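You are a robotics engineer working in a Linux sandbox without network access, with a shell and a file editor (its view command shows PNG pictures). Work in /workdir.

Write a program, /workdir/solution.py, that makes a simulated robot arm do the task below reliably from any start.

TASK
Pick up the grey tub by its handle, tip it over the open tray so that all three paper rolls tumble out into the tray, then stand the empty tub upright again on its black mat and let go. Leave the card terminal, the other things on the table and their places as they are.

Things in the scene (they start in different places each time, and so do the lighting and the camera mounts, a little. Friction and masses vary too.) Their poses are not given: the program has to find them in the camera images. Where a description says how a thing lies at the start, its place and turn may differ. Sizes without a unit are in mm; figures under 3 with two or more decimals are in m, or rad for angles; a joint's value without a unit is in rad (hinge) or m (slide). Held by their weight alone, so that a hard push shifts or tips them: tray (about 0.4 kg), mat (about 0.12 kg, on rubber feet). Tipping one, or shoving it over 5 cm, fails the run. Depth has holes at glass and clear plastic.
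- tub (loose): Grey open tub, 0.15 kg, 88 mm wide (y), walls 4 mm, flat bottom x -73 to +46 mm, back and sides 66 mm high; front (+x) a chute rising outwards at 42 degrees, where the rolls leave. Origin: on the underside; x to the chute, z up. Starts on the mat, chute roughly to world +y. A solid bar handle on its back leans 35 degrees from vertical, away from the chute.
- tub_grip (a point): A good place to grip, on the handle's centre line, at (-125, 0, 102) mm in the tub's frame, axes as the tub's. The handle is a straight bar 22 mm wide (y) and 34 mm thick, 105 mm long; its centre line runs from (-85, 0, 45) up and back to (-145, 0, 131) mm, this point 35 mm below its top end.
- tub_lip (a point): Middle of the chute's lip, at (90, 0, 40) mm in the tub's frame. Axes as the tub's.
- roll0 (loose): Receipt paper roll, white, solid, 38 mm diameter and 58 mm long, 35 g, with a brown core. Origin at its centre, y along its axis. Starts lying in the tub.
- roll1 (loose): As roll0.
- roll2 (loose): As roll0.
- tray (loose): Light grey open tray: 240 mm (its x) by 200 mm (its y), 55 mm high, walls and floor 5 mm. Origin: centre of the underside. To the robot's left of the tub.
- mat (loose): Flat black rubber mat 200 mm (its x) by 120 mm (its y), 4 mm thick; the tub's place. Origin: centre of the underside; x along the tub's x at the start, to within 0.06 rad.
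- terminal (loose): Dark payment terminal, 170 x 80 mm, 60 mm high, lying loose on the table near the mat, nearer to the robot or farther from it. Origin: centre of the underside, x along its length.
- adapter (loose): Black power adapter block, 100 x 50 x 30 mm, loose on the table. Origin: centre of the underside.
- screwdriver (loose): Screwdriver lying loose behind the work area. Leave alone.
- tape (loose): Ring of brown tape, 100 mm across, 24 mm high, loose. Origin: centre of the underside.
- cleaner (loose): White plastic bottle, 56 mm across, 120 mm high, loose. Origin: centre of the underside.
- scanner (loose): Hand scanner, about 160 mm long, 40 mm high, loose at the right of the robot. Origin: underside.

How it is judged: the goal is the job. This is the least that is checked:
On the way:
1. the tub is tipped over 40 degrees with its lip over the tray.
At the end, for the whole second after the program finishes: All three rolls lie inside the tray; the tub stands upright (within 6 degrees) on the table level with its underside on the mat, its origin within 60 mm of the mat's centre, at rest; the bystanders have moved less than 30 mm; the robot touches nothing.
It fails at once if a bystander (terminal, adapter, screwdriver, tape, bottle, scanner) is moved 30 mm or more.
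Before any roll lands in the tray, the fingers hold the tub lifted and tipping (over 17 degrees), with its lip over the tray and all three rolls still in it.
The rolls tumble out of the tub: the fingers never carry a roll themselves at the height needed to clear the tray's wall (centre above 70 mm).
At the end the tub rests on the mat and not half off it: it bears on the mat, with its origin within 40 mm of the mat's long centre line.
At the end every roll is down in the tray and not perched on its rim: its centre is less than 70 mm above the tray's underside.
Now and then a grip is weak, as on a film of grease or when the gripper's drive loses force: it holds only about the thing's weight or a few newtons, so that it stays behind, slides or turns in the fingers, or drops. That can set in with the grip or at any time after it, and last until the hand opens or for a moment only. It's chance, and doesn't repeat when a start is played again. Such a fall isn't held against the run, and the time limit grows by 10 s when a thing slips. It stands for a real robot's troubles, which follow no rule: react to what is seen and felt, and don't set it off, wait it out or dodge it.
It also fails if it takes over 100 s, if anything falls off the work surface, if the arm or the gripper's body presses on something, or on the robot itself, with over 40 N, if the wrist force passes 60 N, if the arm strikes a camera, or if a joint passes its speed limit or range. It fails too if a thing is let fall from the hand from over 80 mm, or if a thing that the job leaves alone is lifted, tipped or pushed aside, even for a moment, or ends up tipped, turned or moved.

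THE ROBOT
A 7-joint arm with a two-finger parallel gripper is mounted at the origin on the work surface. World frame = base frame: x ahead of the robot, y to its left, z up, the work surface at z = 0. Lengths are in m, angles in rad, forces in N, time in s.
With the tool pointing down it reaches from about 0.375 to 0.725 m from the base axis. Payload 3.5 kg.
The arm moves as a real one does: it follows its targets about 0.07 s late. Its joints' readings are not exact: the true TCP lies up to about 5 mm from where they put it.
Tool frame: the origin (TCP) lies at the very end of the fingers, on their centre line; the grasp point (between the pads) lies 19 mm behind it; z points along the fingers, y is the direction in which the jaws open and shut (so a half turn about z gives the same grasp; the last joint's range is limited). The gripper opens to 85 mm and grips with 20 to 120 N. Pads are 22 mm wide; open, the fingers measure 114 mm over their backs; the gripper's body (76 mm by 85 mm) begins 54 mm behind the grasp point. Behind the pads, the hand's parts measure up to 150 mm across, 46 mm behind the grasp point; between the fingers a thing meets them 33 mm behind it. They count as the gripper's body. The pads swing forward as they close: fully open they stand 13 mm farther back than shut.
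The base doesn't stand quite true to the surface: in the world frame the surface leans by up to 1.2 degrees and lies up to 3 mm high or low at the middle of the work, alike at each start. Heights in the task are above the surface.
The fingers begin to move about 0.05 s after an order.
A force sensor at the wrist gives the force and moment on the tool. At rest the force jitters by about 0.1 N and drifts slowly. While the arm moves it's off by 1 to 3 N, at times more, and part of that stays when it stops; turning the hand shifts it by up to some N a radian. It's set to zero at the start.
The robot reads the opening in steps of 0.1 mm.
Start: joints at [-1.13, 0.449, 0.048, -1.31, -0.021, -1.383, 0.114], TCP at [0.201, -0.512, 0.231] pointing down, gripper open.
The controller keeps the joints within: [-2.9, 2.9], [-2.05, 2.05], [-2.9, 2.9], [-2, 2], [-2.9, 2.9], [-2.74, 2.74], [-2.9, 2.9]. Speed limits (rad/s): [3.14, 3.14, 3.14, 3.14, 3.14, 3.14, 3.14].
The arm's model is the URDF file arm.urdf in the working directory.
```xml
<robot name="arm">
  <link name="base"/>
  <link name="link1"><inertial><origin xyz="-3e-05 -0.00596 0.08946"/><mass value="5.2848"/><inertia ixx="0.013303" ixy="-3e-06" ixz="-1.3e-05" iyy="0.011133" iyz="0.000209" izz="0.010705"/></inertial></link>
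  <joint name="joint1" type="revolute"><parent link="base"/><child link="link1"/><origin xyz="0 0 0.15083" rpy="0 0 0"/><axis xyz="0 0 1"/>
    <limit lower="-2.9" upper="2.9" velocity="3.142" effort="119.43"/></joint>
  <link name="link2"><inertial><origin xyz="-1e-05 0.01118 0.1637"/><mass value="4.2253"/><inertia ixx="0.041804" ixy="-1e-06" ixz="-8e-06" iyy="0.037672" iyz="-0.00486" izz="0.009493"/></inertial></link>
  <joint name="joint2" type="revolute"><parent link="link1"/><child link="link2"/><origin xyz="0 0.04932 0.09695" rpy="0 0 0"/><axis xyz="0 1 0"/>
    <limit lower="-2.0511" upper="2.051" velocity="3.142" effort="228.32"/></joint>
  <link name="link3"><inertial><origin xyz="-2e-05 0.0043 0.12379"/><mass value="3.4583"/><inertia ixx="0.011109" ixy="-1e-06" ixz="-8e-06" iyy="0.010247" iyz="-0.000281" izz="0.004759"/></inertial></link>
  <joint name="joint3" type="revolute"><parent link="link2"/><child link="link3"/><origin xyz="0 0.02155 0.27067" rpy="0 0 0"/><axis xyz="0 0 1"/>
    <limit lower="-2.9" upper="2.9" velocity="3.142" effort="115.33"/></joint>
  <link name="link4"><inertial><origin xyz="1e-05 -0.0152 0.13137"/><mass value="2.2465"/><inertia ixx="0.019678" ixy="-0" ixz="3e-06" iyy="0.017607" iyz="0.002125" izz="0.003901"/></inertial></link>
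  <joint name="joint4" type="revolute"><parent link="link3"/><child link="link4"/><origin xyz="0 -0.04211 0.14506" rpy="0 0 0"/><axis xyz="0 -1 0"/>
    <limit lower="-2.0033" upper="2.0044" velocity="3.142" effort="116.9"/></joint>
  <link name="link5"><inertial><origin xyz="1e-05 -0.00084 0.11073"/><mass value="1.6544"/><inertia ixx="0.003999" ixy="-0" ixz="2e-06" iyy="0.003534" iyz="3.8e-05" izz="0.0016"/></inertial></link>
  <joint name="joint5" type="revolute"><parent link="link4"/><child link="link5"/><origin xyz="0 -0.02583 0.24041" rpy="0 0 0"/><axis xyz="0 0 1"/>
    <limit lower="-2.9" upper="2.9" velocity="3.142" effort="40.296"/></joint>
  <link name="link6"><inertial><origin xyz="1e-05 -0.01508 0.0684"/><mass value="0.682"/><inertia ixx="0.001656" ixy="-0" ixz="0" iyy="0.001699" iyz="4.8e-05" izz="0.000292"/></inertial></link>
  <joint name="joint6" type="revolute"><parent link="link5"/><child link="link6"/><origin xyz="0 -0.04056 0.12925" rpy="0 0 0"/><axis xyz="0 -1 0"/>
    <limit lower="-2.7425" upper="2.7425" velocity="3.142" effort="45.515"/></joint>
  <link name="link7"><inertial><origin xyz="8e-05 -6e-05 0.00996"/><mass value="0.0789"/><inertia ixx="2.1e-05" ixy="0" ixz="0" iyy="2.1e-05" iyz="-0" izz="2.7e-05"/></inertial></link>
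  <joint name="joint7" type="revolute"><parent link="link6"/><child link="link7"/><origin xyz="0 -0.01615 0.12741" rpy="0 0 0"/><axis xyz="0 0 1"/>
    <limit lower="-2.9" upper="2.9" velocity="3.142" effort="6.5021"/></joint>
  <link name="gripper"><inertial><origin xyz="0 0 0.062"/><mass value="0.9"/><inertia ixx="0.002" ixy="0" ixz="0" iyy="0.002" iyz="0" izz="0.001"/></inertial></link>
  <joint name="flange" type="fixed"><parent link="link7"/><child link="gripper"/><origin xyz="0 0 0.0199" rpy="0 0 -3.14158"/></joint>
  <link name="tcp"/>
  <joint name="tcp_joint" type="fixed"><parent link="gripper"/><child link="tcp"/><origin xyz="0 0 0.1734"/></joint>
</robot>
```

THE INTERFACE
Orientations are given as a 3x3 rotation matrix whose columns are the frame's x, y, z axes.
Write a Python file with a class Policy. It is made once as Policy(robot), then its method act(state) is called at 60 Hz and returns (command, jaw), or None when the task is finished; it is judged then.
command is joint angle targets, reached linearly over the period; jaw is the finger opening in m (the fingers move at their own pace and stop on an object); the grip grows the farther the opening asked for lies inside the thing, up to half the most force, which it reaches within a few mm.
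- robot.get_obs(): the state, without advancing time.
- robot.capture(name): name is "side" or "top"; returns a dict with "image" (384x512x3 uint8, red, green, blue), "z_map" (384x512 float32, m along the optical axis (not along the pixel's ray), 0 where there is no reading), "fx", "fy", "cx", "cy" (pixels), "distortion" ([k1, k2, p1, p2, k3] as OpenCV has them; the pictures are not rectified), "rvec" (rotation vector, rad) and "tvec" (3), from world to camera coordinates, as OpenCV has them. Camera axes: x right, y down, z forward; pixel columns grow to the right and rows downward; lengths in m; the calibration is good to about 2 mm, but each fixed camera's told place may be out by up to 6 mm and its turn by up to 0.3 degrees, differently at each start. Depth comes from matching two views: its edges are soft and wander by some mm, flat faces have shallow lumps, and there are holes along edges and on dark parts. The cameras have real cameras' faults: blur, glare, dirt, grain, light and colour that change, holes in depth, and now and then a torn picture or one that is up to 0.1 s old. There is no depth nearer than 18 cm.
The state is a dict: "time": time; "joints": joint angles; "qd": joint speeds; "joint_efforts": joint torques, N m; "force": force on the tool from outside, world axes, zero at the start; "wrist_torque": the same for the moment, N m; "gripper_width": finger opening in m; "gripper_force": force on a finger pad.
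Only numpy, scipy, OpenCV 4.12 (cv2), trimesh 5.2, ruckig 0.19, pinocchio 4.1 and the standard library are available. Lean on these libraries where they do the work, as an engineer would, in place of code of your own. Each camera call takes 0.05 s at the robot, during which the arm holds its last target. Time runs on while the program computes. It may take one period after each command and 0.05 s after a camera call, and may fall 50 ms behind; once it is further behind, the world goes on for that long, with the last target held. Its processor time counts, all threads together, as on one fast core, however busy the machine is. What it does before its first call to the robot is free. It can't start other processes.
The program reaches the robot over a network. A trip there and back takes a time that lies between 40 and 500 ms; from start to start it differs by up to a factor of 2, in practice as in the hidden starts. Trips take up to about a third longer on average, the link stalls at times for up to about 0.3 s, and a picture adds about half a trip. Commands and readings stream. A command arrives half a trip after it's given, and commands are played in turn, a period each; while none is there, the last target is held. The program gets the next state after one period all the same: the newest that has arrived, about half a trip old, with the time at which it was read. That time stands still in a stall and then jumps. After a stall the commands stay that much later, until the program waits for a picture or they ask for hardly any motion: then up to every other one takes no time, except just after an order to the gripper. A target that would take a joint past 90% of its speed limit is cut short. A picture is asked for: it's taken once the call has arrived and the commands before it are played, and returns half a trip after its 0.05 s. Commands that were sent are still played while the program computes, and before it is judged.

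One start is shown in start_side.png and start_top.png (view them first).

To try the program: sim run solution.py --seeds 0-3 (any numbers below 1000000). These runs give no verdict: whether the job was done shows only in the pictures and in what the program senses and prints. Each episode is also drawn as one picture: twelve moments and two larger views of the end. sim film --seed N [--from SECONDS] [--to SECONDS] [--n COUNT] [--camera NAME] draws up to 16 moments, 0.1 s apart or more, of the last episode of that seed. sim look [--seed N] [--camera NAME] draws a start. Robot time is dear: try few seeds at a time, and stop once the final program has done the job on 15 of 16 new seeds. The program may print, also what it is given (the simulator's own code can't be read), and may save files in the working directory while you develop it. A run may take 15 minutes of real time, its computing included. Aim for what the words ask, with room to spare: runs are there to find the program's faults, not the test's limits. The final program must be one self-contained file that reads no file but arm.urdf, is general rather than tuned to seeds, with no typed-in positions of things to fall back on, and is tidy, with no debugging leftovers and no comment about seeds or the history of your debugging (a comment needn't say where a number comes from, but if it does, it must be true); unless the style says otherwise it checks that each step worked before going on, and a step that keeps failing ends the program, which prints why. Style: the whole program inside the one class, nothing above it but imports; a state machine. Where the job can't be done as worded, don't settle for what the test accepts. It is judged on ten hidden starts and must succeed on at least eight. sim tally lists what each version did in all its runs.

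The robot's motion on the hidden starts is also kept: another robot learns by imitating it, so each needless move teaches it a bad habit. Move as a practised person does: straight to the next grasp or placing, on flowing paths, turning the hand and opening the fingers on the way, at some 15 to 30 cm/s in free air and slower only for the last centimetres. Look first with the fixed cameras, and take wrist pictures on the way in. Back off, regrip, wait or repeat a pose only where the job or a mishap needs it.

View /workdir/start_side.png

View /workdir/start_top.png

```bash
cd /workdir; ls -la; cat arm.urdf | head -50; sim --help; nproc; python3 -V; python3 -c "import matplotlib; print(matplotlib.__version__)"
```

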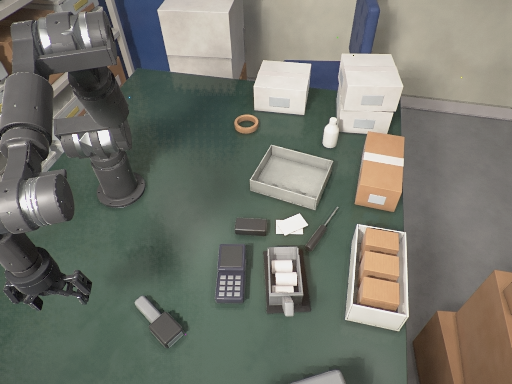

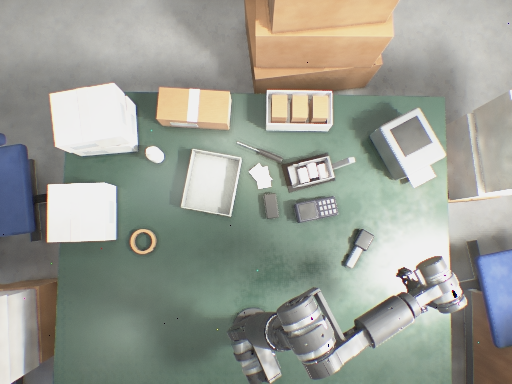

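```text
total 508
drwxr-xr-x  3 agent agent   4096 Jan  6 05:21 .
drwxr-xr-x 23 root  root    4096 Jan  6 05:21 ..
-rw-r--r--  1 agent agent   3482 Jan  1  1970 arm.urdf
drwxr-xr-x  2 agent agent   4096 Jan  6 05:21 pics
-rw-r--r--  1 agent agent 255452 Jan  1  1970 start_side.png
-rw-r--r--  1 agent agent 245545 Jan  1  1970 start_top.png
<robot name="arm">
  <link name="base"/>
  <link name="link1"><inertial><origin xyz="-3e-05 -0.00596 0.08946"/><mass value="5.2848"/><inertia ixx="0.013303" ixy="-3e-06" ixz="-1.3e-05" iyy="0.011133" iyz="0.000209" izz="0.010705"/></inertial></link>
  <joint name="joint1" type="revolute"><parent link="base"/><child link="link1"/><origin xyz="0 0 0.15083" rpy="0 0 0"/><axis xyz="0 0 1"/>
    <limit lower="-2.9" upper="2.9" velocity="3.142" effort="119.43"/></joint>
  <link name="link2"><inertial><origin xyz="-1e-05 0.01118 0.1637"/><mass value="4.2253"/><inertia ixx="0.041804" ixy="-1e-06" ixz="-8e-06" iyy="0.037672" iyz="-0.00486" izz="0.009493"/></inertial></link>
  <joint name="joint2" type="revolute"><parent link="link1"/><child link="link2"/><origin xyz="0 0.04932 0.09695" rpy="0 0 0"/><axis xyz="0 1 0"/>
    <limit lower="-2.0511" upper="2.051" velocity="3.142" effort="228.32"/></joint>
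  <link name="link3"><inertial><origin xyz="-2e-05 0.0043 0.12379"/><mass value="3.4583"/><inertia ixx="0.011109" ixy="-1e-06" ixz="-8e-06" iyy="0.010247" iyz="-0.000281" izz="0.004759"/></inertial></link>
  <joint name="joint3" type="revolute"><parent link="link2"/><child link="link3"/><origin xyz="0 0.02155 0.27067" rpy="0 0 0"/><axis xyz="0 0 1"/>
    <limit lower="-2.9" upper="2.9" velocity="3.142" effort="115.33"/></joint>
  <link name="link4"><inertial><origin xyz="1e-05 -0.0152 0.13137"/><mass value="2.2465"/><inertia ixx="0.019678" ixy="-0" ixz="3e-06" iyy="0.017607" iyz="0.002125" izz="0.003901"/></inertial></link>
  <joint name="joint4" type="revolute"><parent link="link3"/><child link="link4"/><origin xyz="0 -0.04211 0.14506" rpy="0 0 0"/><axis xyz="0 -1 0"/>
    <limit lower="-2.0033" upper="2.0044" velocity="3.142" effort="116.9"/></joint>
  <link name="link5"><inertial><origin xyz="1e-05 -0.00084 0.11073"/><mass value="1.6544"/><inertia ixx="0.003999" ixy="-0" ixz="2e-06" iyy="0.003534" iyz="3.8e-05" izz="0.0016"/></inertial></link>
  <joint name="joint5" type="revolute"><parent link="link4"/><child link="link5"/><origin xyz="0 -0.02583 0.24041" rpy="0 0 0"/><axis xyz="0 0 1"/>
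    <limit lower="-2.9" upper="2.9" velocity="3.142" effort="40.296"/></joint>
  <link name="link6"><inertial><origin xyz="1e-05 -0.01508 0.0684"/><mass value="0.682"/><inertia ixx="0.001656" ixy="-0" ixz="0" iyy="0.001699" iyz="4.8e-05" izz="0.000292"/></inertial></link>
  <joint name="joint6" type="revolute"><parent link="link5"/><child link="link6"/><origin xyz="0 -0.04056 0.12925" rpy="0 0 0"/><axis xyz="0 -1 0"/>
    <limit lower="-2.7425" upper="2.7425" velocity="3.142" effort="45.515"/></joint>
  <link name="link7"><inertial><origin xyz="8e-05 -6e-05 0.00996"/><mass value="0.0789"/><inertia ixx="2.1e-05" ixy="0" ixz="0" iyy="2.1e-05" iyz="-0" izz="2.7e-05"/></inertial></link>
  <joint name="joint7" type="revolute"><parent link="link6"/><child link="link7"/><origin xyz="0 -0.01615 0.12741" rpy="0 0 0"/><axis xyz="0 0 1"/>
    <limit lower="-2.9" upper="2.9" velocity="3.142" effort="6.5021"/></joint>
  <link name="gripper"><inertial><origin xyz="0 0 0.062"/><mass value="0.9"/><inertia ixx="0.002" ixy="0" ixz="0" iyy="0.002" iyz="0" izz="0.001"/></inertial></link>
  <joint name="flange" type="fixed"><parent link="link7"/><child link="gripper"/><origin xyz="0 0 0.0199" rpy="0 0 -3.14158"/></joint>
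  <link name="tcp"/>
  <joint name="tcp_joint" type="fixed"><parent link="gripper"/><child link="tcp"/><origin xyz="0 0 0.1734"/></joint>
</robot>usage: sim [-h] {run,look,film,tally} ...

positional arguments:
  {run,look,film,tally}

options:
  -h, --help            show this help message and exit
4
Python 3.13.15
Traceback (most recent call last):
  File "<string>", line 1, in <module>
    import matplotlib; print(matplotlib.__version__)
    ^^^^^^^^^^^^^^^^^
ModuleNotFoundError: No module named 'matplotlib'
```

```bash
cd /workdir; for c in run look film tally; do sim $c --help; done; ls pics; pip list 2>/dev/null
```

```text
usage: sim run [-h] [--seeds SEEDS] [--film] program

positional arguments:
  program

options:
  -h, --help     show this help message and exit
  --seeds SEEDS
  --film
usage: sim look [-h] [--seed SEED] [--camera CAMERA]

options:
  -h, --help       show this help message and exit
  --seed SEED
  --camera CAMERA
usage: sim film [-h] [--seed SEED] [--from START] [--to STOP] [--n N]
                [--camera CAMERA]

options:
  -h, --help       show this help message and exit
  --seed SEED
  --from START
  --to STOP
  --n N
  --camera CAMERA
usage: sim tally [-h] [program]

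positional arguments:
  program

options:
  -h, --help  show this help message and exit
```

```bash
cd /workdir; mkdir -p dev data; cat > dev/grab.py <<'E'
import numpy as np, pickle, os, time
class Policy:
    def __init__(s, robot):
        s.r=robot
    def act(s, st):
        out={'state':st}
        for i in range(2):
            for n in ('top','side'):
                out[n+str(i)]=s.r.capture(n)
                print(n, s.r.get_obs()['time'])
        k=len(os.listdir('/workdir/data'))
        pickle.dump(out,open('/workdir/data/g_%d.pkl'%time.time_ns(),'wb'))
        print(st)
        c=out['top0']; print({k:v for k,v in c.items() if k not in('image','z_map')})
        c=out['side0']; print({k:v for k,v in c.items() if k not in('image','z_map')})
        return None
E
time sim run dev/grab.py --seeds 0-1; ls data pics
```

```text
seed 0: ran (2.53 s)
  peaks (forces smoothed over 0.04 s; joint_speed as a share of its limit): {'wrist_N': 0.03, 'joint_speed': 0.0}
  printed:
    top 0.2083
    side 0.5333
    top 0.8167
    side 1.125
    {'time': 0.0, 'joints': array([-1.13161796,  0.45128006,  0.05049561, -1.31236669, -0.01761266,
           -1.38324812,  0.11452672]), 'qd': array([-1.57051556e-03, -8.24467631e-04, -1.60439411e-03, -1.30787582e-04,
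            1.25475111e-03,  2.10572039e-03,  3.47926909e-05]), 'joint_efforts': array([  0.3818794 , -32.54363531,  -2.00493758,  14.00110479,
            -1.20507449,  -0.80221865,   0.06668346]), 'force': array([0., 0., 0.]), 'wrist_torque': array([-0.00206708, -0.00133706, -0.00310921]), 'gripper_force': 0.0, 'gripper_width': 0.0854}
    {'fx': 370.49066666666664, 'fy': 370.3306666666667, 'cx': 255.6653333333333, 'cy': 195.94799999999998, 'distortion': array([-7.390e-03, -5.318e-02, -5.800e-04,  2.000e-05,  3.621e-02]), 'rvec': array([ 2.17647255, -2.19241532,  0.08167284]), 'tvec': array([0.00671171, 0.52698062, 1.48135782])}
    {'fx': 369.616, 'fy': 369.728, 'cx': 258.42266666666666, 'cy': 193.20133333333334, 'distortion': array([ 5.900e-03, -4.444e-02, -1.500e-04, -7.000e-05,  3.001e-02]), 'rvec': array([ 2.38414687,  0.27173068, -0.11936805]), 'tvec': array([-0.50867431, -0.02158792,  1.28137546])}
seed 1: ran (2.71 s)
  peaks (forces smoothed over 0.04 s; joint_speed as a share of its limit): {'wrist_N': 0.03, 'joint_speed': 0.0}
  printed:
    top 0.2667
    side 0.5833
    top 0.9167
    side 1.2667
    {'time': 0.0, 'joints': array([-1.13160757,  0.45128958,  0.05048112, -1.31237703, -0.01760973,
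           -1.38322066,  0.1145062 ]), 'qd': array([-0.0013579 , -0.00028449,  0.00116964,  0.00112706,  0.00143726,
            0.00100206,  0.00045135]), 'joint_efforts': array([  0.39116056, -32.47457472,  -1.97173764,  14.08331371,
            -1.14355618,  -0.77569454,   0.06560215]), 'force': array([0., 0., 0.]), 'wrist_torque': array([ 0.0030682 , -0.00701991,  0.00207691]), 'gripper_force': 0.0, 'gripper_width': 0.0854}
    {'fx': 370.49066666666664, 'fy': 370.3306666666667, 'cx': 255.6653333333333, 'cy': 195.94799999999998, 'distortion': array([-7.390e-03, -5.318e-02, -5.800e-04,  2.000e-05,  3.621e-02]), 'rvec': array([ 2.1563451 , -2.20062352,  0.08513634]), 'tvec': array([0.02941787, 0.5222599 , 1.49998244])}
    {'fx': 369.616, 'fy': 369.728, 'cx': 258.42266666666666, 'cy': 193.20133333333334, 'distortion': array([ 5.900e-03, -4.444e-02, -1.500e-04, -7.000e-05,  3.001e-02]), 'rvec': array([ 2.40086357,  0.2296303 , -0.13671301]), 'tvec': array([-0.51014568,  0.00302267,  1.28309811])}
2 run
data:
g_1799212914964928448.pkl
g_1799212915566106742.pkl

pics:

real	0m11.077s
user	0m0.045s
sys	0m0.018s
```

```bash
cd /workdir; rm data/*; sed -i '/print/d' dev/grab.py; sim run dev/grab.py --seeds 0-11 | tail -3; ls data pics; cat > dev/view.py <<'E'
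import numpy as np, cv2, pickle, glob, sys
fs=sorted(glob.glob('/workdir/data/g_*.pkl'))
for cam,(x0,x1,y0,y1) in (('top',(140,396,80,272)),('side',(180,436,130,340))):
    ims=[cv2.resize(pickle.load(open(f,'rb'))[cam+'0']['image'][y0:y1,x0:x1,::-1],None,fx=2,fy=2,interpolation=cv2.INTER_CUBIC) for f in fs]
    cv2.imwrite('/workdir/dev/all_%s.png'%cam,np.vstack([np.hstack(ims[i:i+3]) for i in range(0,12,3)]))
E
python3 dev/view.py
```

View /workdir/dev/all_top.png

View /workdir/dev/all_side.png

```text
seed 11: ran (2.53 s)
  peaks (forces smoothed over 0.04 s; joint_speed as a share of its limit): {'wrist_N': 0.03, 'joint_speed': 0.0}
12 run
data:
g_1799212933296625869.pkl
g_1799212933533372425.pkl
g_1799212937144851863.pkl
g_1799212938440517336.pkl
g_1799212945489380810.pkl
g_1799212946437617617.pkl
g_1799212949680102906.pkl
g_1799212951098829875.pkl
g_1799212957797231192.pkl
g_1799212959477409338.pkl
g_1799212961458605204.pkl
g_1799212962593206228.pkl

pics:
```

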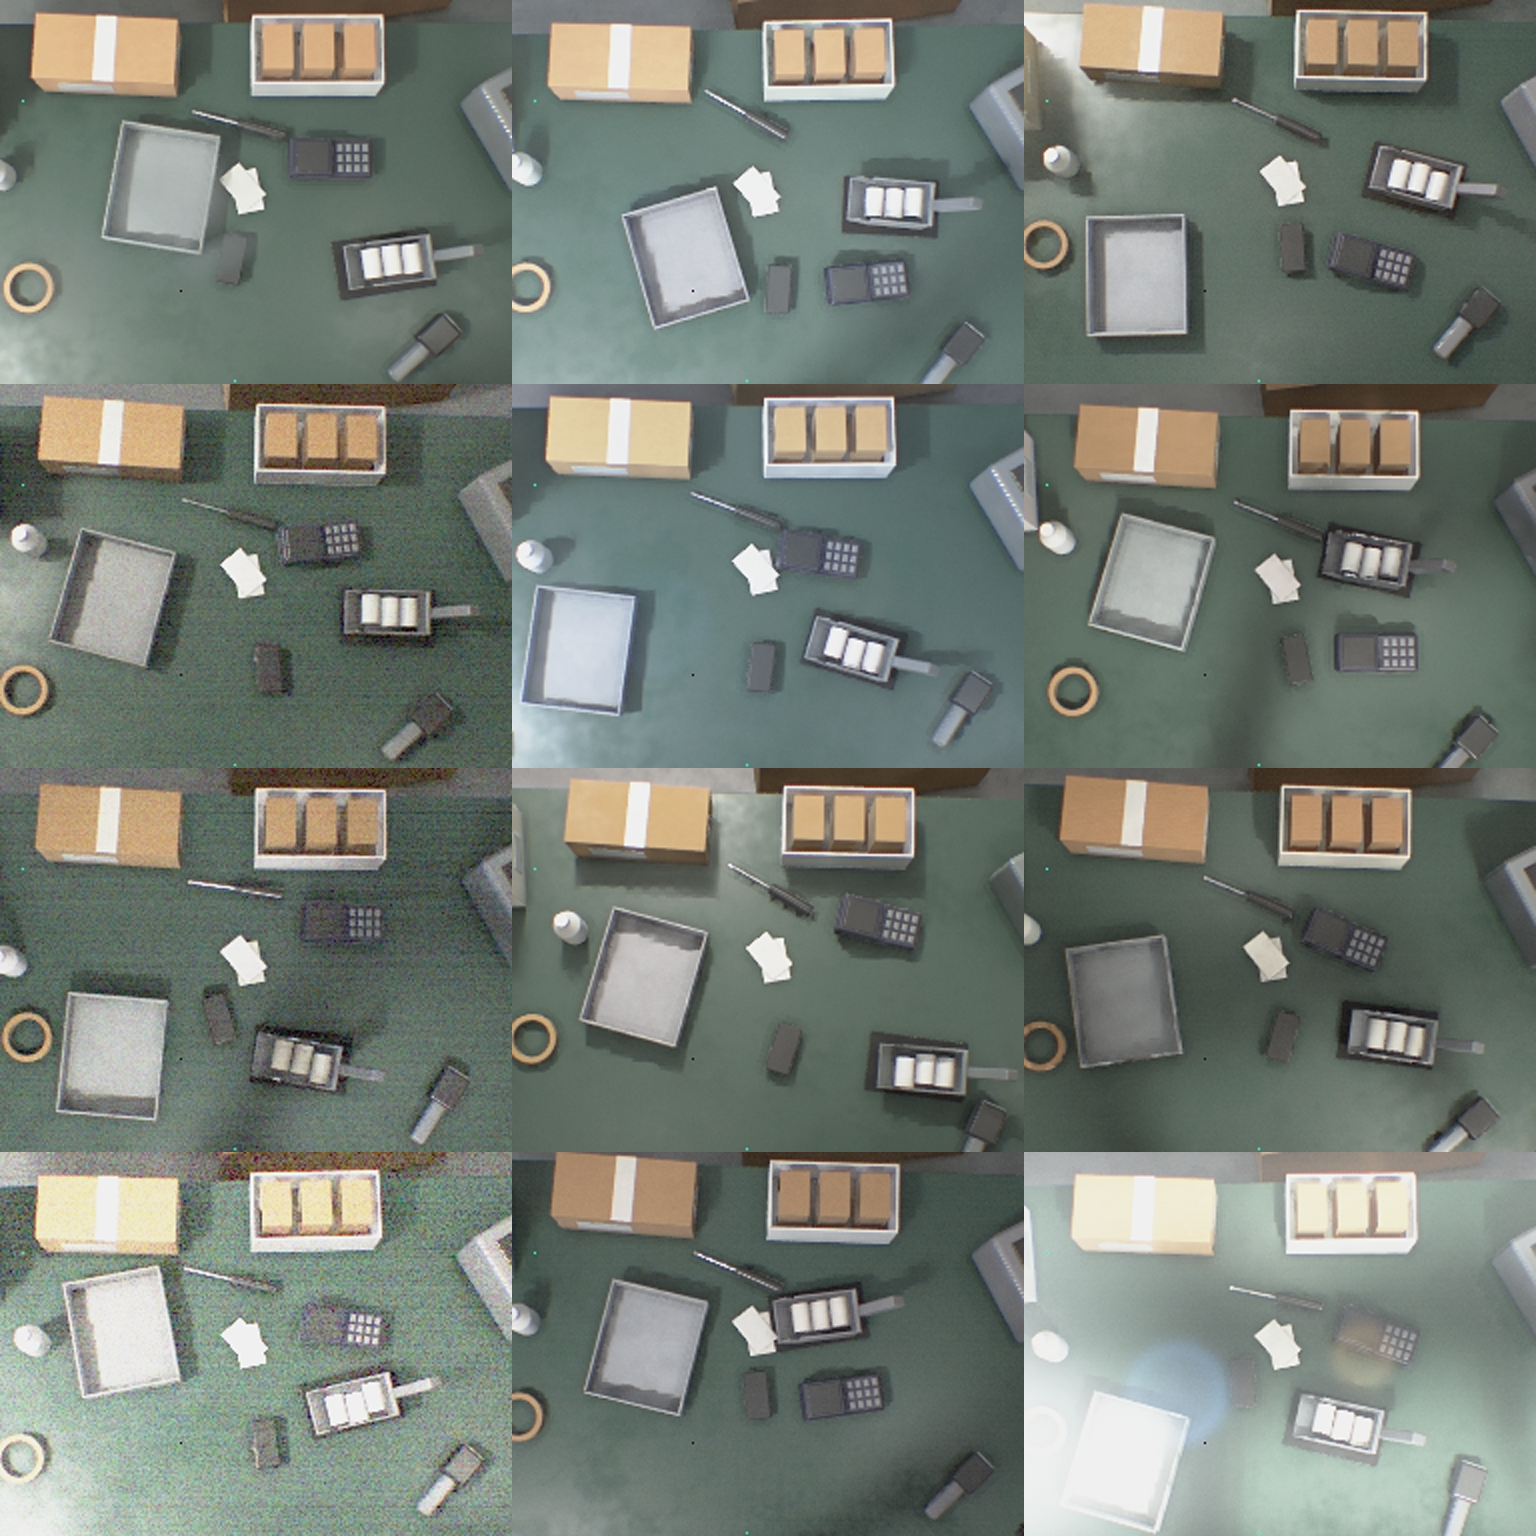

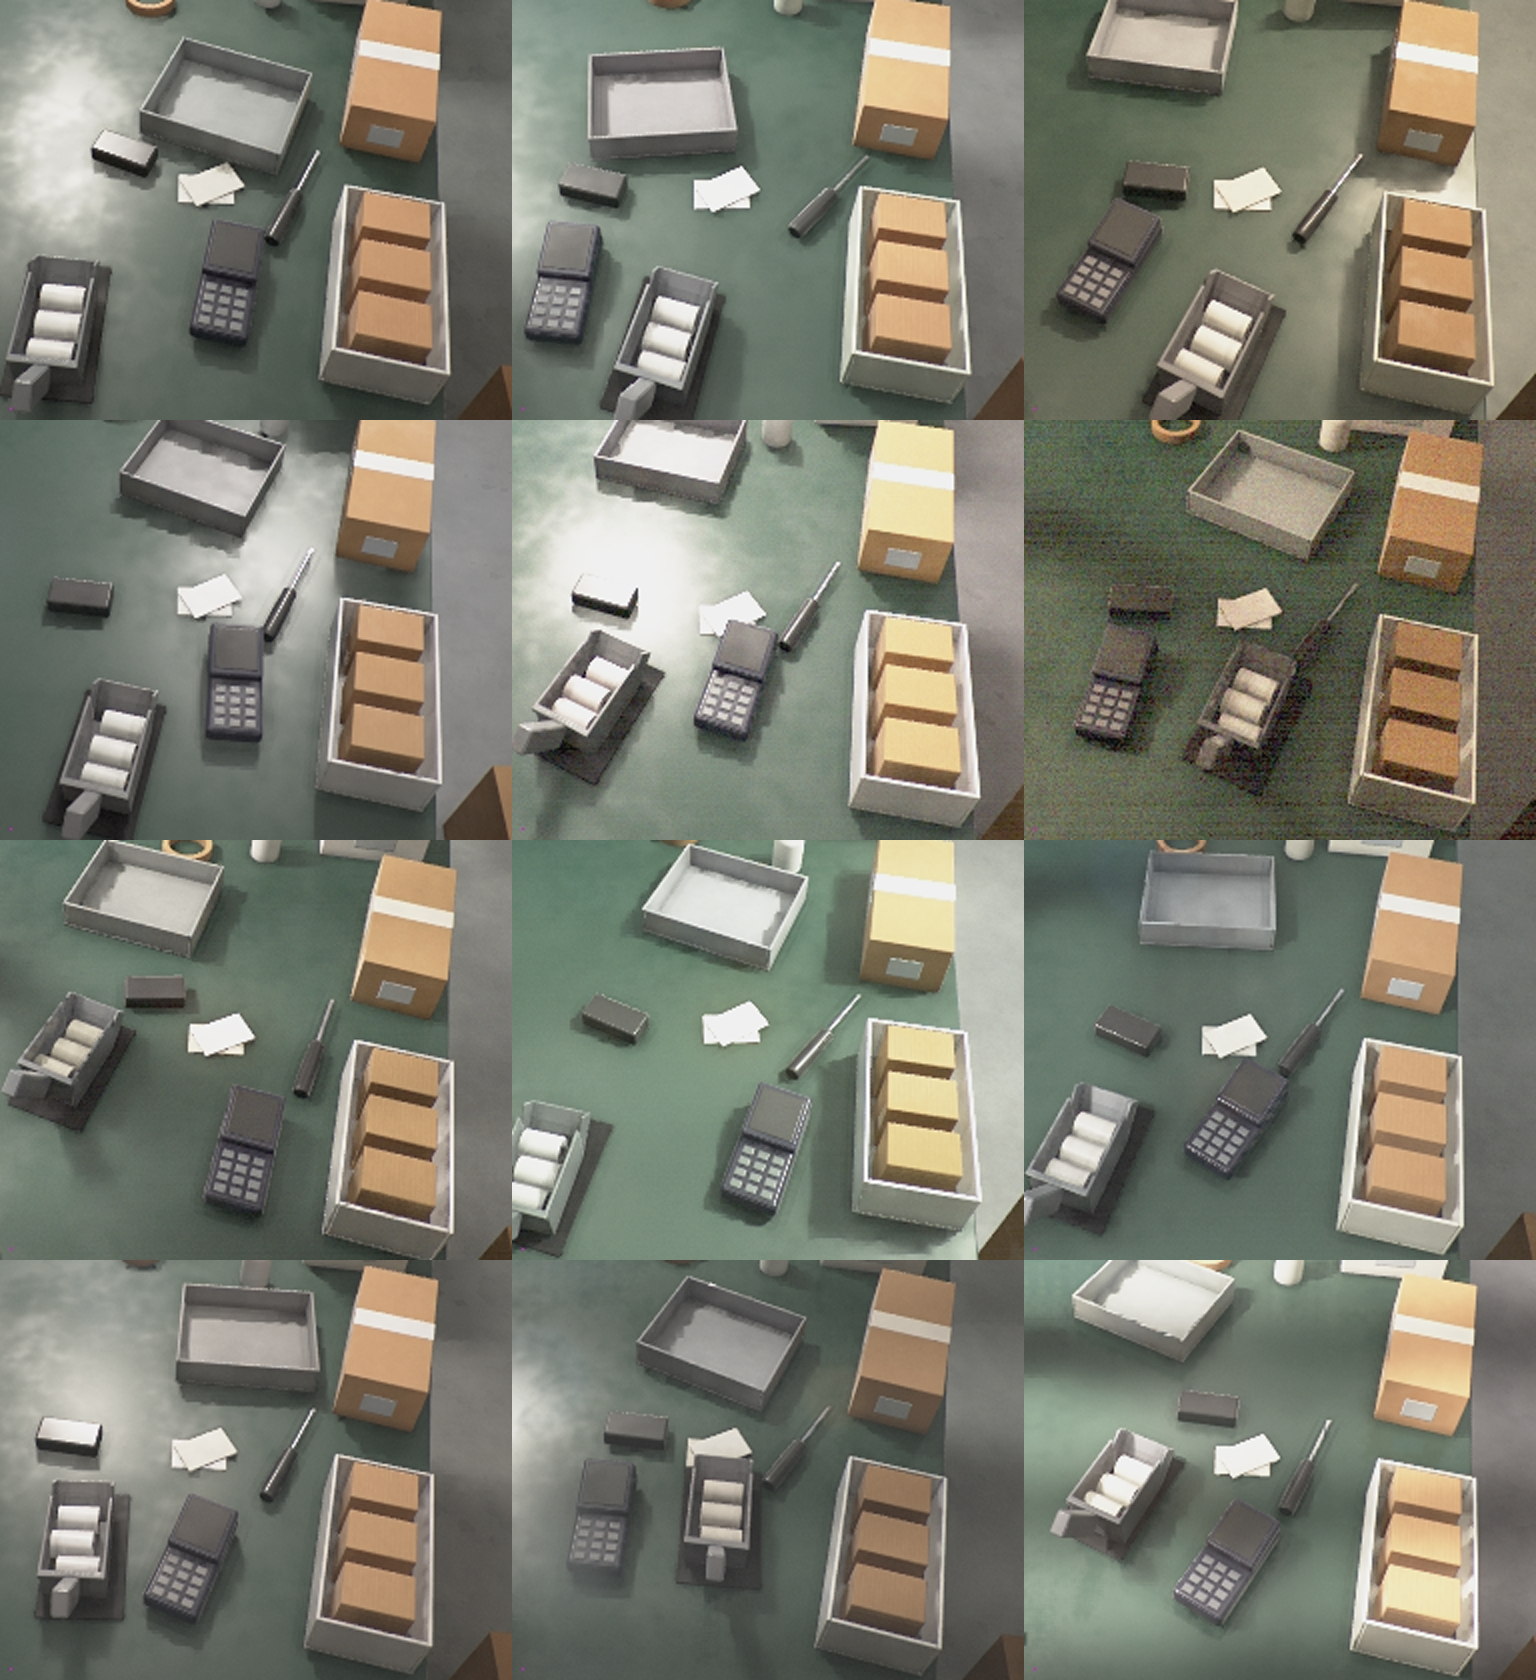

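```bash
cd /workdir; cat > dev/util.py <<'E'
import numpy as np, cv2, pickle, glob
def load(): return [pickle.load(open(f,'rb')) for f in sorted(glob.glob('/workdir/data/g_*.pkl'))]
def cloud(c):
    K=np.array([[c['fx'],0,c['cx']],[0,c['fy'],c['cy']],[0,0,1]])
    v,u=np.mgrid[:384,:512]
    r=cv2.undistortPoints(np.stack([u,v],-1).reshape(-1,1,2).astype(np.float32),K,np.array(c['distortion'])).reshape(384,512,2)
    z=c['z_map']; P=np.dstack([r*z[...,None],z])
    R=cv2.Rodrigues(np.array(c['rvec']))[0]
    return (P-c['tvec'])@R, z>0
E
cat > dev/view2.py <<'E'
from util import *
D=load()
for cam,(x0,x1,y0,y1) in (('top',(140,396,80,272)),('side',(180,436,130,340))):
    ims=[]
    for d in D:
        P,ok=cloud(d[cam+'0'])
        h=np.clip((P[...,2]+.02)/.17*255,0,255).astype(np.uint8)
        im=cv2.applyColorMap(h,cv2.COLORMAP_TURBO); im[~ok]=0
        ims.append(cv2.resize(im[y0:y1,x0:x1],None,fx=2,fy=2,interpolation=cv2.INTER_NEAREST))
    c=d[cam+'0'];R=cv2.Rodrigues(c['rvec'])[0];print(cam,-R.T@c['tvec'])
    cv2.imwrite('/workdir/dev/h_%s.png'%cam,np.vstack([np.hstack(ims[i:i+3]) for i in range(0,12,3)]))
E
cd dev; python3 view2.py
```

View /workdir/dev/h_top.png

View /workdir/dev/h_side.png

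```text
top [0.40664512 0.007402   1.54787381]
side [ 0.71359161 -0.74524663  0.96451255]
```

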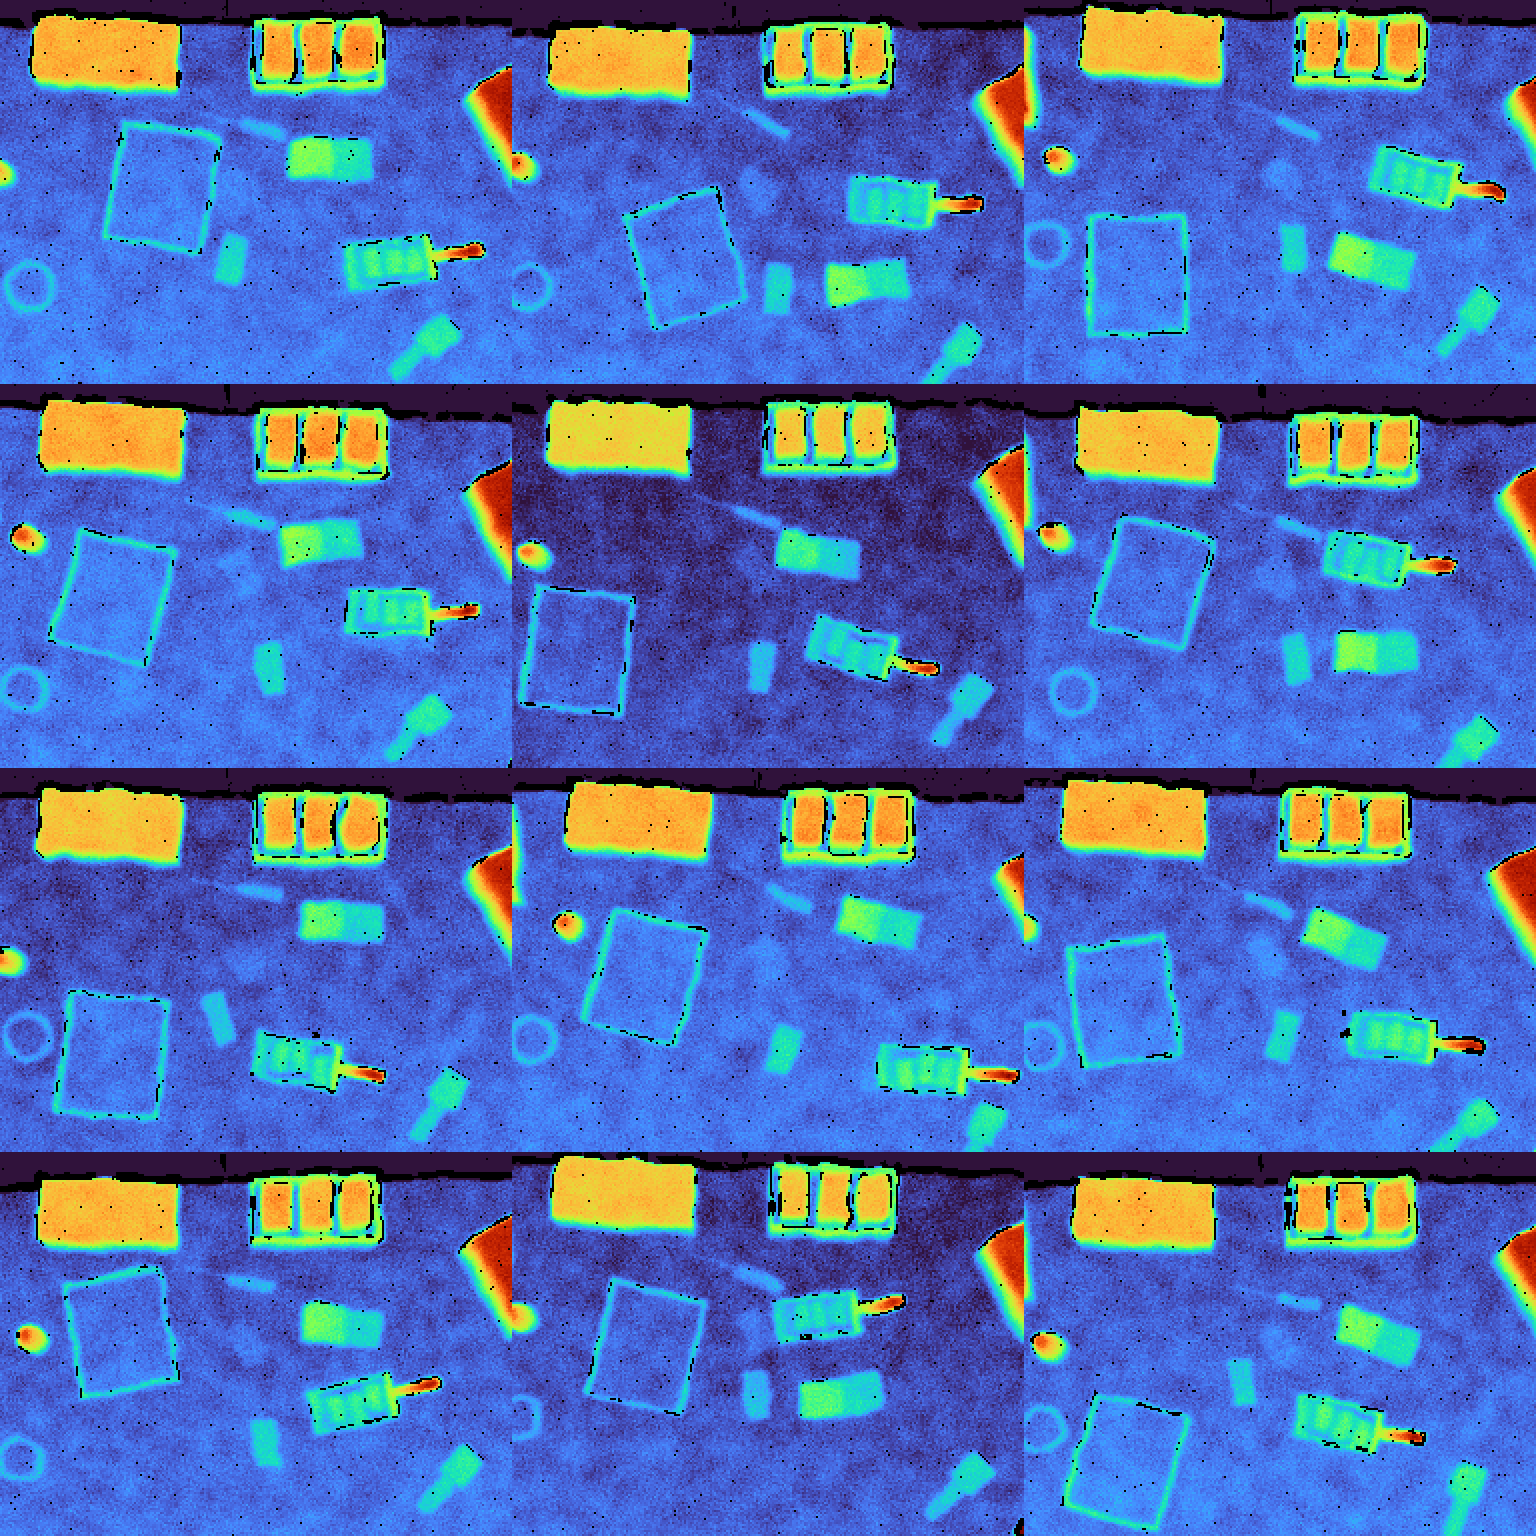

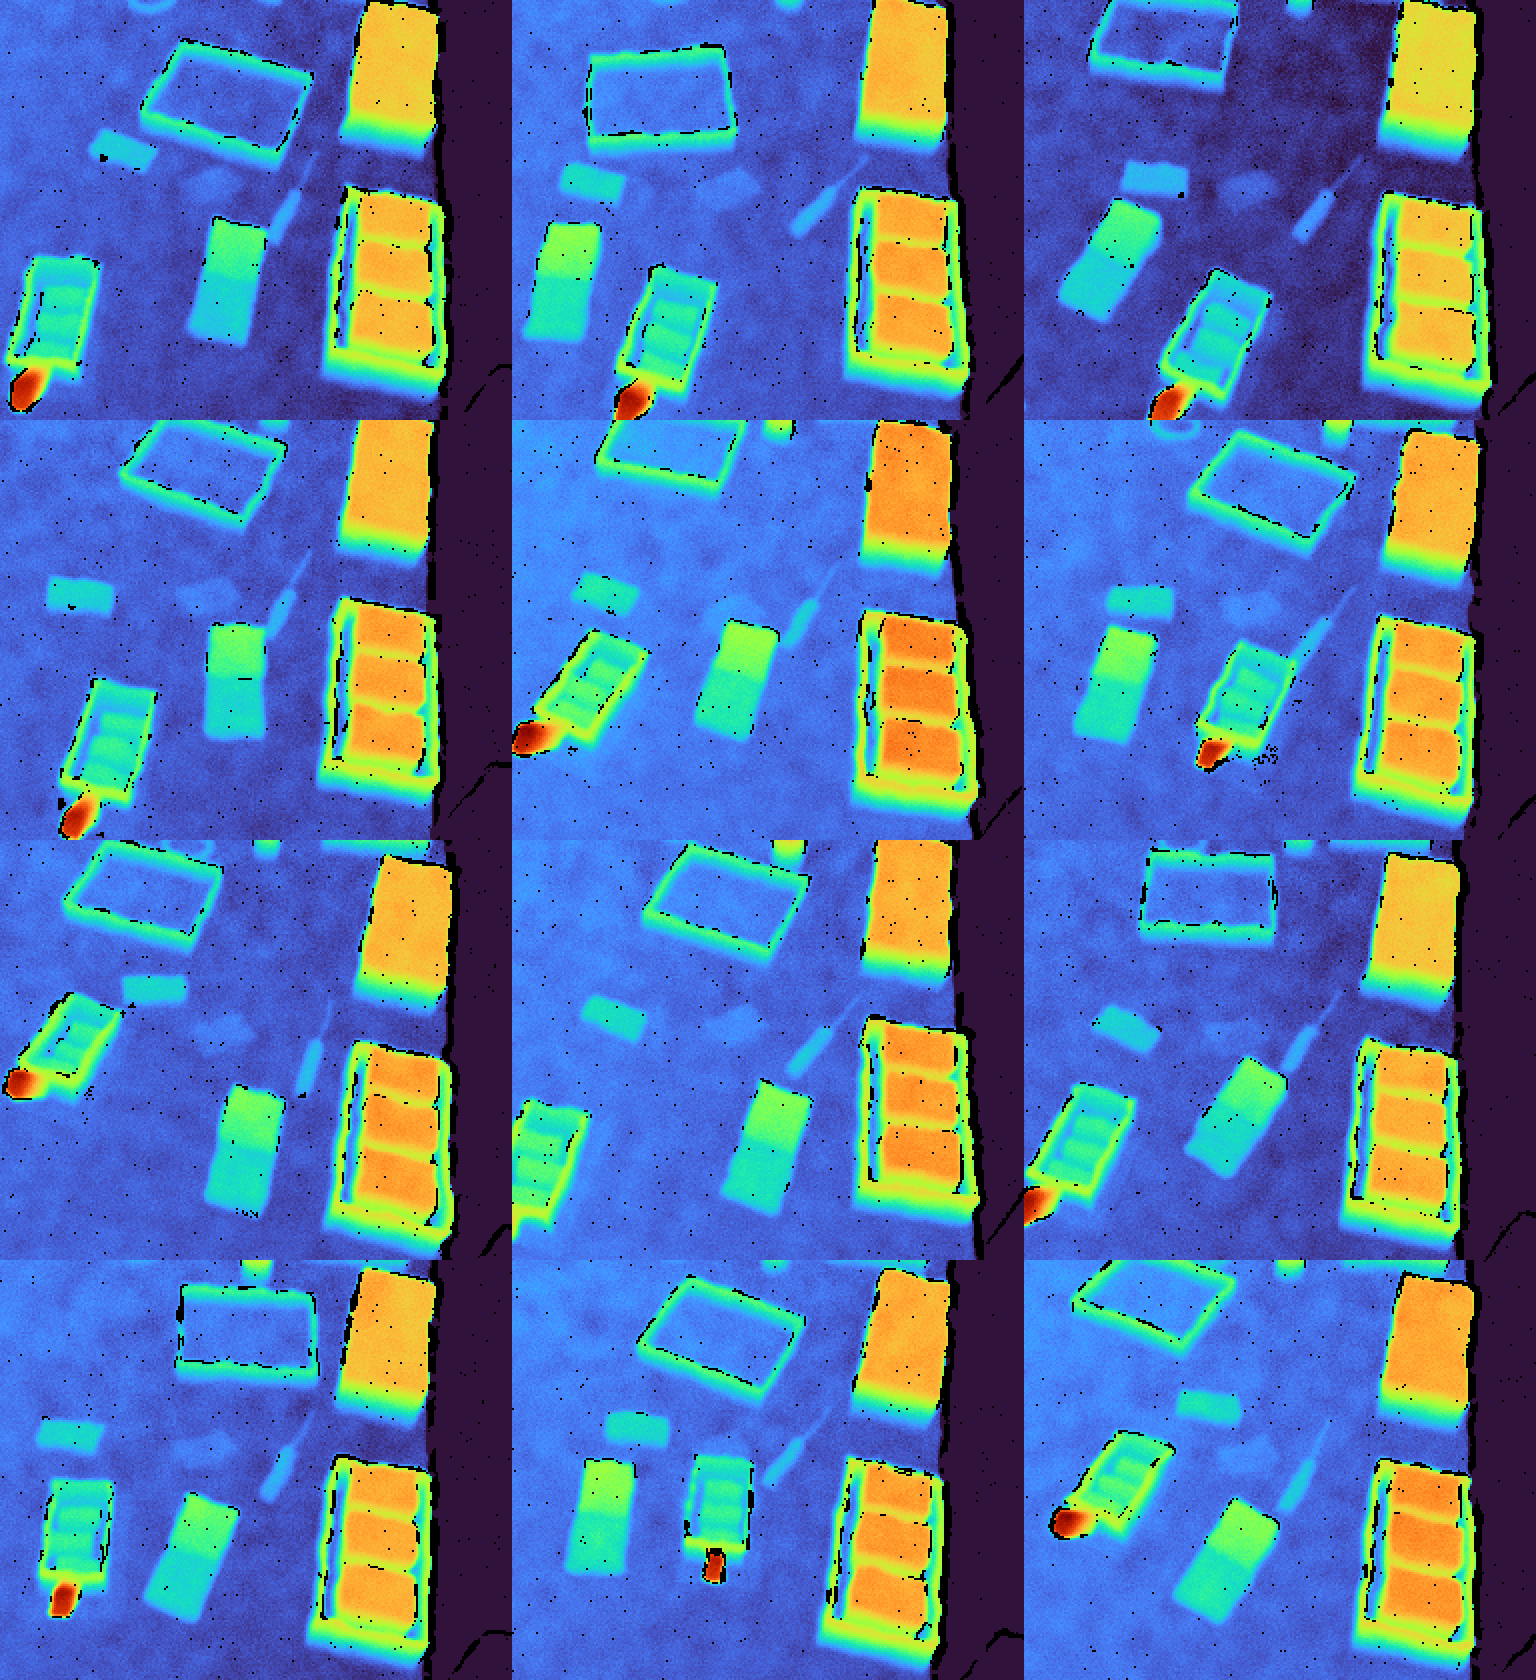

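```bash
cd /workdir/dev; cat > planes.py <<'E'
from util import *
D=load()
np.set_printoptions(precision=2,suppress=True,linewidth=150)
for d in D:
    o=[]
    for n in ('top0','top1','side0','side1'):
        P,ok=cloud(d[n]); p=P[ok]; p=p[(p[:,0]>.25)&(p[:,0]<.8)&(abs(p[:,1])<.45)&(abs(p[:,2])<.04)]
        A=np.c_[p[:,0]-.5,p[:,1],np.ones(len(p))]; m=np.ones(len(p),bool)
        for t in (.015,.008,.006,.006):
            w=np.linalg.lstsq(A[m],p[m,2],rcond=None)[0]; r=p[:,2]-A@w; m=abs(r)<t
        o.append(np.r_[np.degrees(w[:2]),w[2]*1e3,r[m].std()*1e3])
    print(*o)
d=D[1]
P,ok=cloud(d['top0'])
h=np.clip((P[...,2]+.02)/.3*255,0,255).astype(np.uint8)
im=cv2.applyColorMap(h,cv2.COLORMAP_TURBO); im[~ok]=0
for x in np.arange(0,1,.2):
  for y in np.arange(-.8,.81,.2):
    c=d['top0'];K=np.array([[c['fx'],0,c['cx']],[0,c['fy'],c['cy']],[0,0,1]])
    u=cv2.projectPoints(np.array([[x,y,0.]]),c['rvec'],c['tvec'],K,c['distortion'])[0][0,0]
    cv2.circle(im,tuple(u.astype(int).tolist()),1,(255,255,255),-1)
a=cv2.resize(im,None,fx=2,fy=2)
z=[cv2.resize(D[i]['side0']['image'][y:y+96,x:x+85,::-1],(340,384),interpolation=cv2.INTER_CUBIC) for i,x,y in((4,178,220),(11,185,200),(7,150,250),(6,178,190))]
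cv2.imwrite('a.png',np.hstack([a,np.vstack([np.hstack(z[:2]),np.hstack(z[2:])])]))
m=ok&(P[...,1]<-.4)&(P[...,0]>.45)&(P[...,2]>.1); q=P[m]; print(q.min(0),q.max(0))
import pinocchio as pin
M=pin.buildModelFromUrdf('../arm.urdf');dd=M.createData();pin.framesForwardKinematics(M,dd,d['state']['joints']);print(dd.oMf[M.getFrameId('tcp')]); print([dd.oMi[i].translation for i in range(8)])
E
python3 planes.py
```

View /workdir/dev/a.png

```text
[-0.82  0.14  3.52  3.03] [-0.77  0.15  3.48  3.03] [-1.14  0.21 -2.92  2.39] [-1.2   0.19 -2.85  2.45]
[-1.11  0.34 -0.25  3.1 ] [-0.95  0.28 -0.48  3.08] [-1.11  0.07  1.22  2.42] [-1.15  0.07  1.38  2.46]
[-1.11 -0.11  1.97  3.07] [-1.05 -0.12  1.92  3.06] [-0.93 -0.19 -8.84  2.41] [-0.89 -0.2  -8.83  2.35]
[-0.55  0.19  3.1   3.11] [-0.56  0.17  3.14  3.11] [-0.69  0.25 -0.59  2.45] [-0.66  0.22 -0.51  2.47]
[-1.05  0.17 -8.22  3.04] [-1.03  0.16 -7.96  3.04] [-0.91  0.24  7.2   2.4 ] [-0.91  0.24  7.38  2.39]
[-0.92  0.1   0.25  3.07] [-0.98  0.17  0.25  3.08] [-1.02  0.27  2.29  2.47] [-1.05  0.27  2.4   2.49]
[-1.08 -0.18 -1.46  3.06] [-1.08 -0.12 -1.54  3.05] [-0.85  0.05 -0.26  2.37] [-0.81  0.06 -0.2   2.38]
[-0.68  0.05  2.59  3.05] [-0.68  0.02  2.61  3.06] [-0.98  0.08  3.93  2.47] [-0.97  0.07  3.91  2.44]
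[-1.07  0.14  2.4   3.08] [-1.    0.11  2.51  3.06] [-1.08  0.   -1.36  2.46] [-1.12 -0.01 -1.36  2.45]
[-0.6   0.06  0.69  3.07] [-0.67  0.06  0.7   3.07] [-1.04  0.4   0.59  2.49] [-1.03  0.41  0.53  2.48]
[-0.81  0.33 -4.09  3.07] [-0.79  0.33 -4.27  3.06] [-1.05  0.35  3.64  2.42] [-1.04  0.33  3.41  2.46]
[-1.31  0.11  2.68  3.04] [-1.3   0.11  2.39  3.06] [-1.02  0.21  5.08  2.51] [-1.03  0.17  4.93  2.5 ]
[ 0.55 -0.98  0.1 ] [ 0.93 -0.4   0.21]
  R =
   0.364865   -0.931058  0.00194536
  -0.931046   -0.364847  0.00640976
-0.00525811 -0.00414992   -0.999978
  p =  0.202085 -0.510482  0.228767

[array([0., 0., 0.]), array([0.  , 0.  , 0.15]), array([0.04, 0.02, 0.25]), array([ 0.11, -0.08,  0.49]), array([ 0.1 , -0.15,  0.62]), array([ 0.19, -0.37,  0.57]), array([ 0.22, -0.5 ,  0.55]), array([ 0.2 , -0.51,  0.42])]
```

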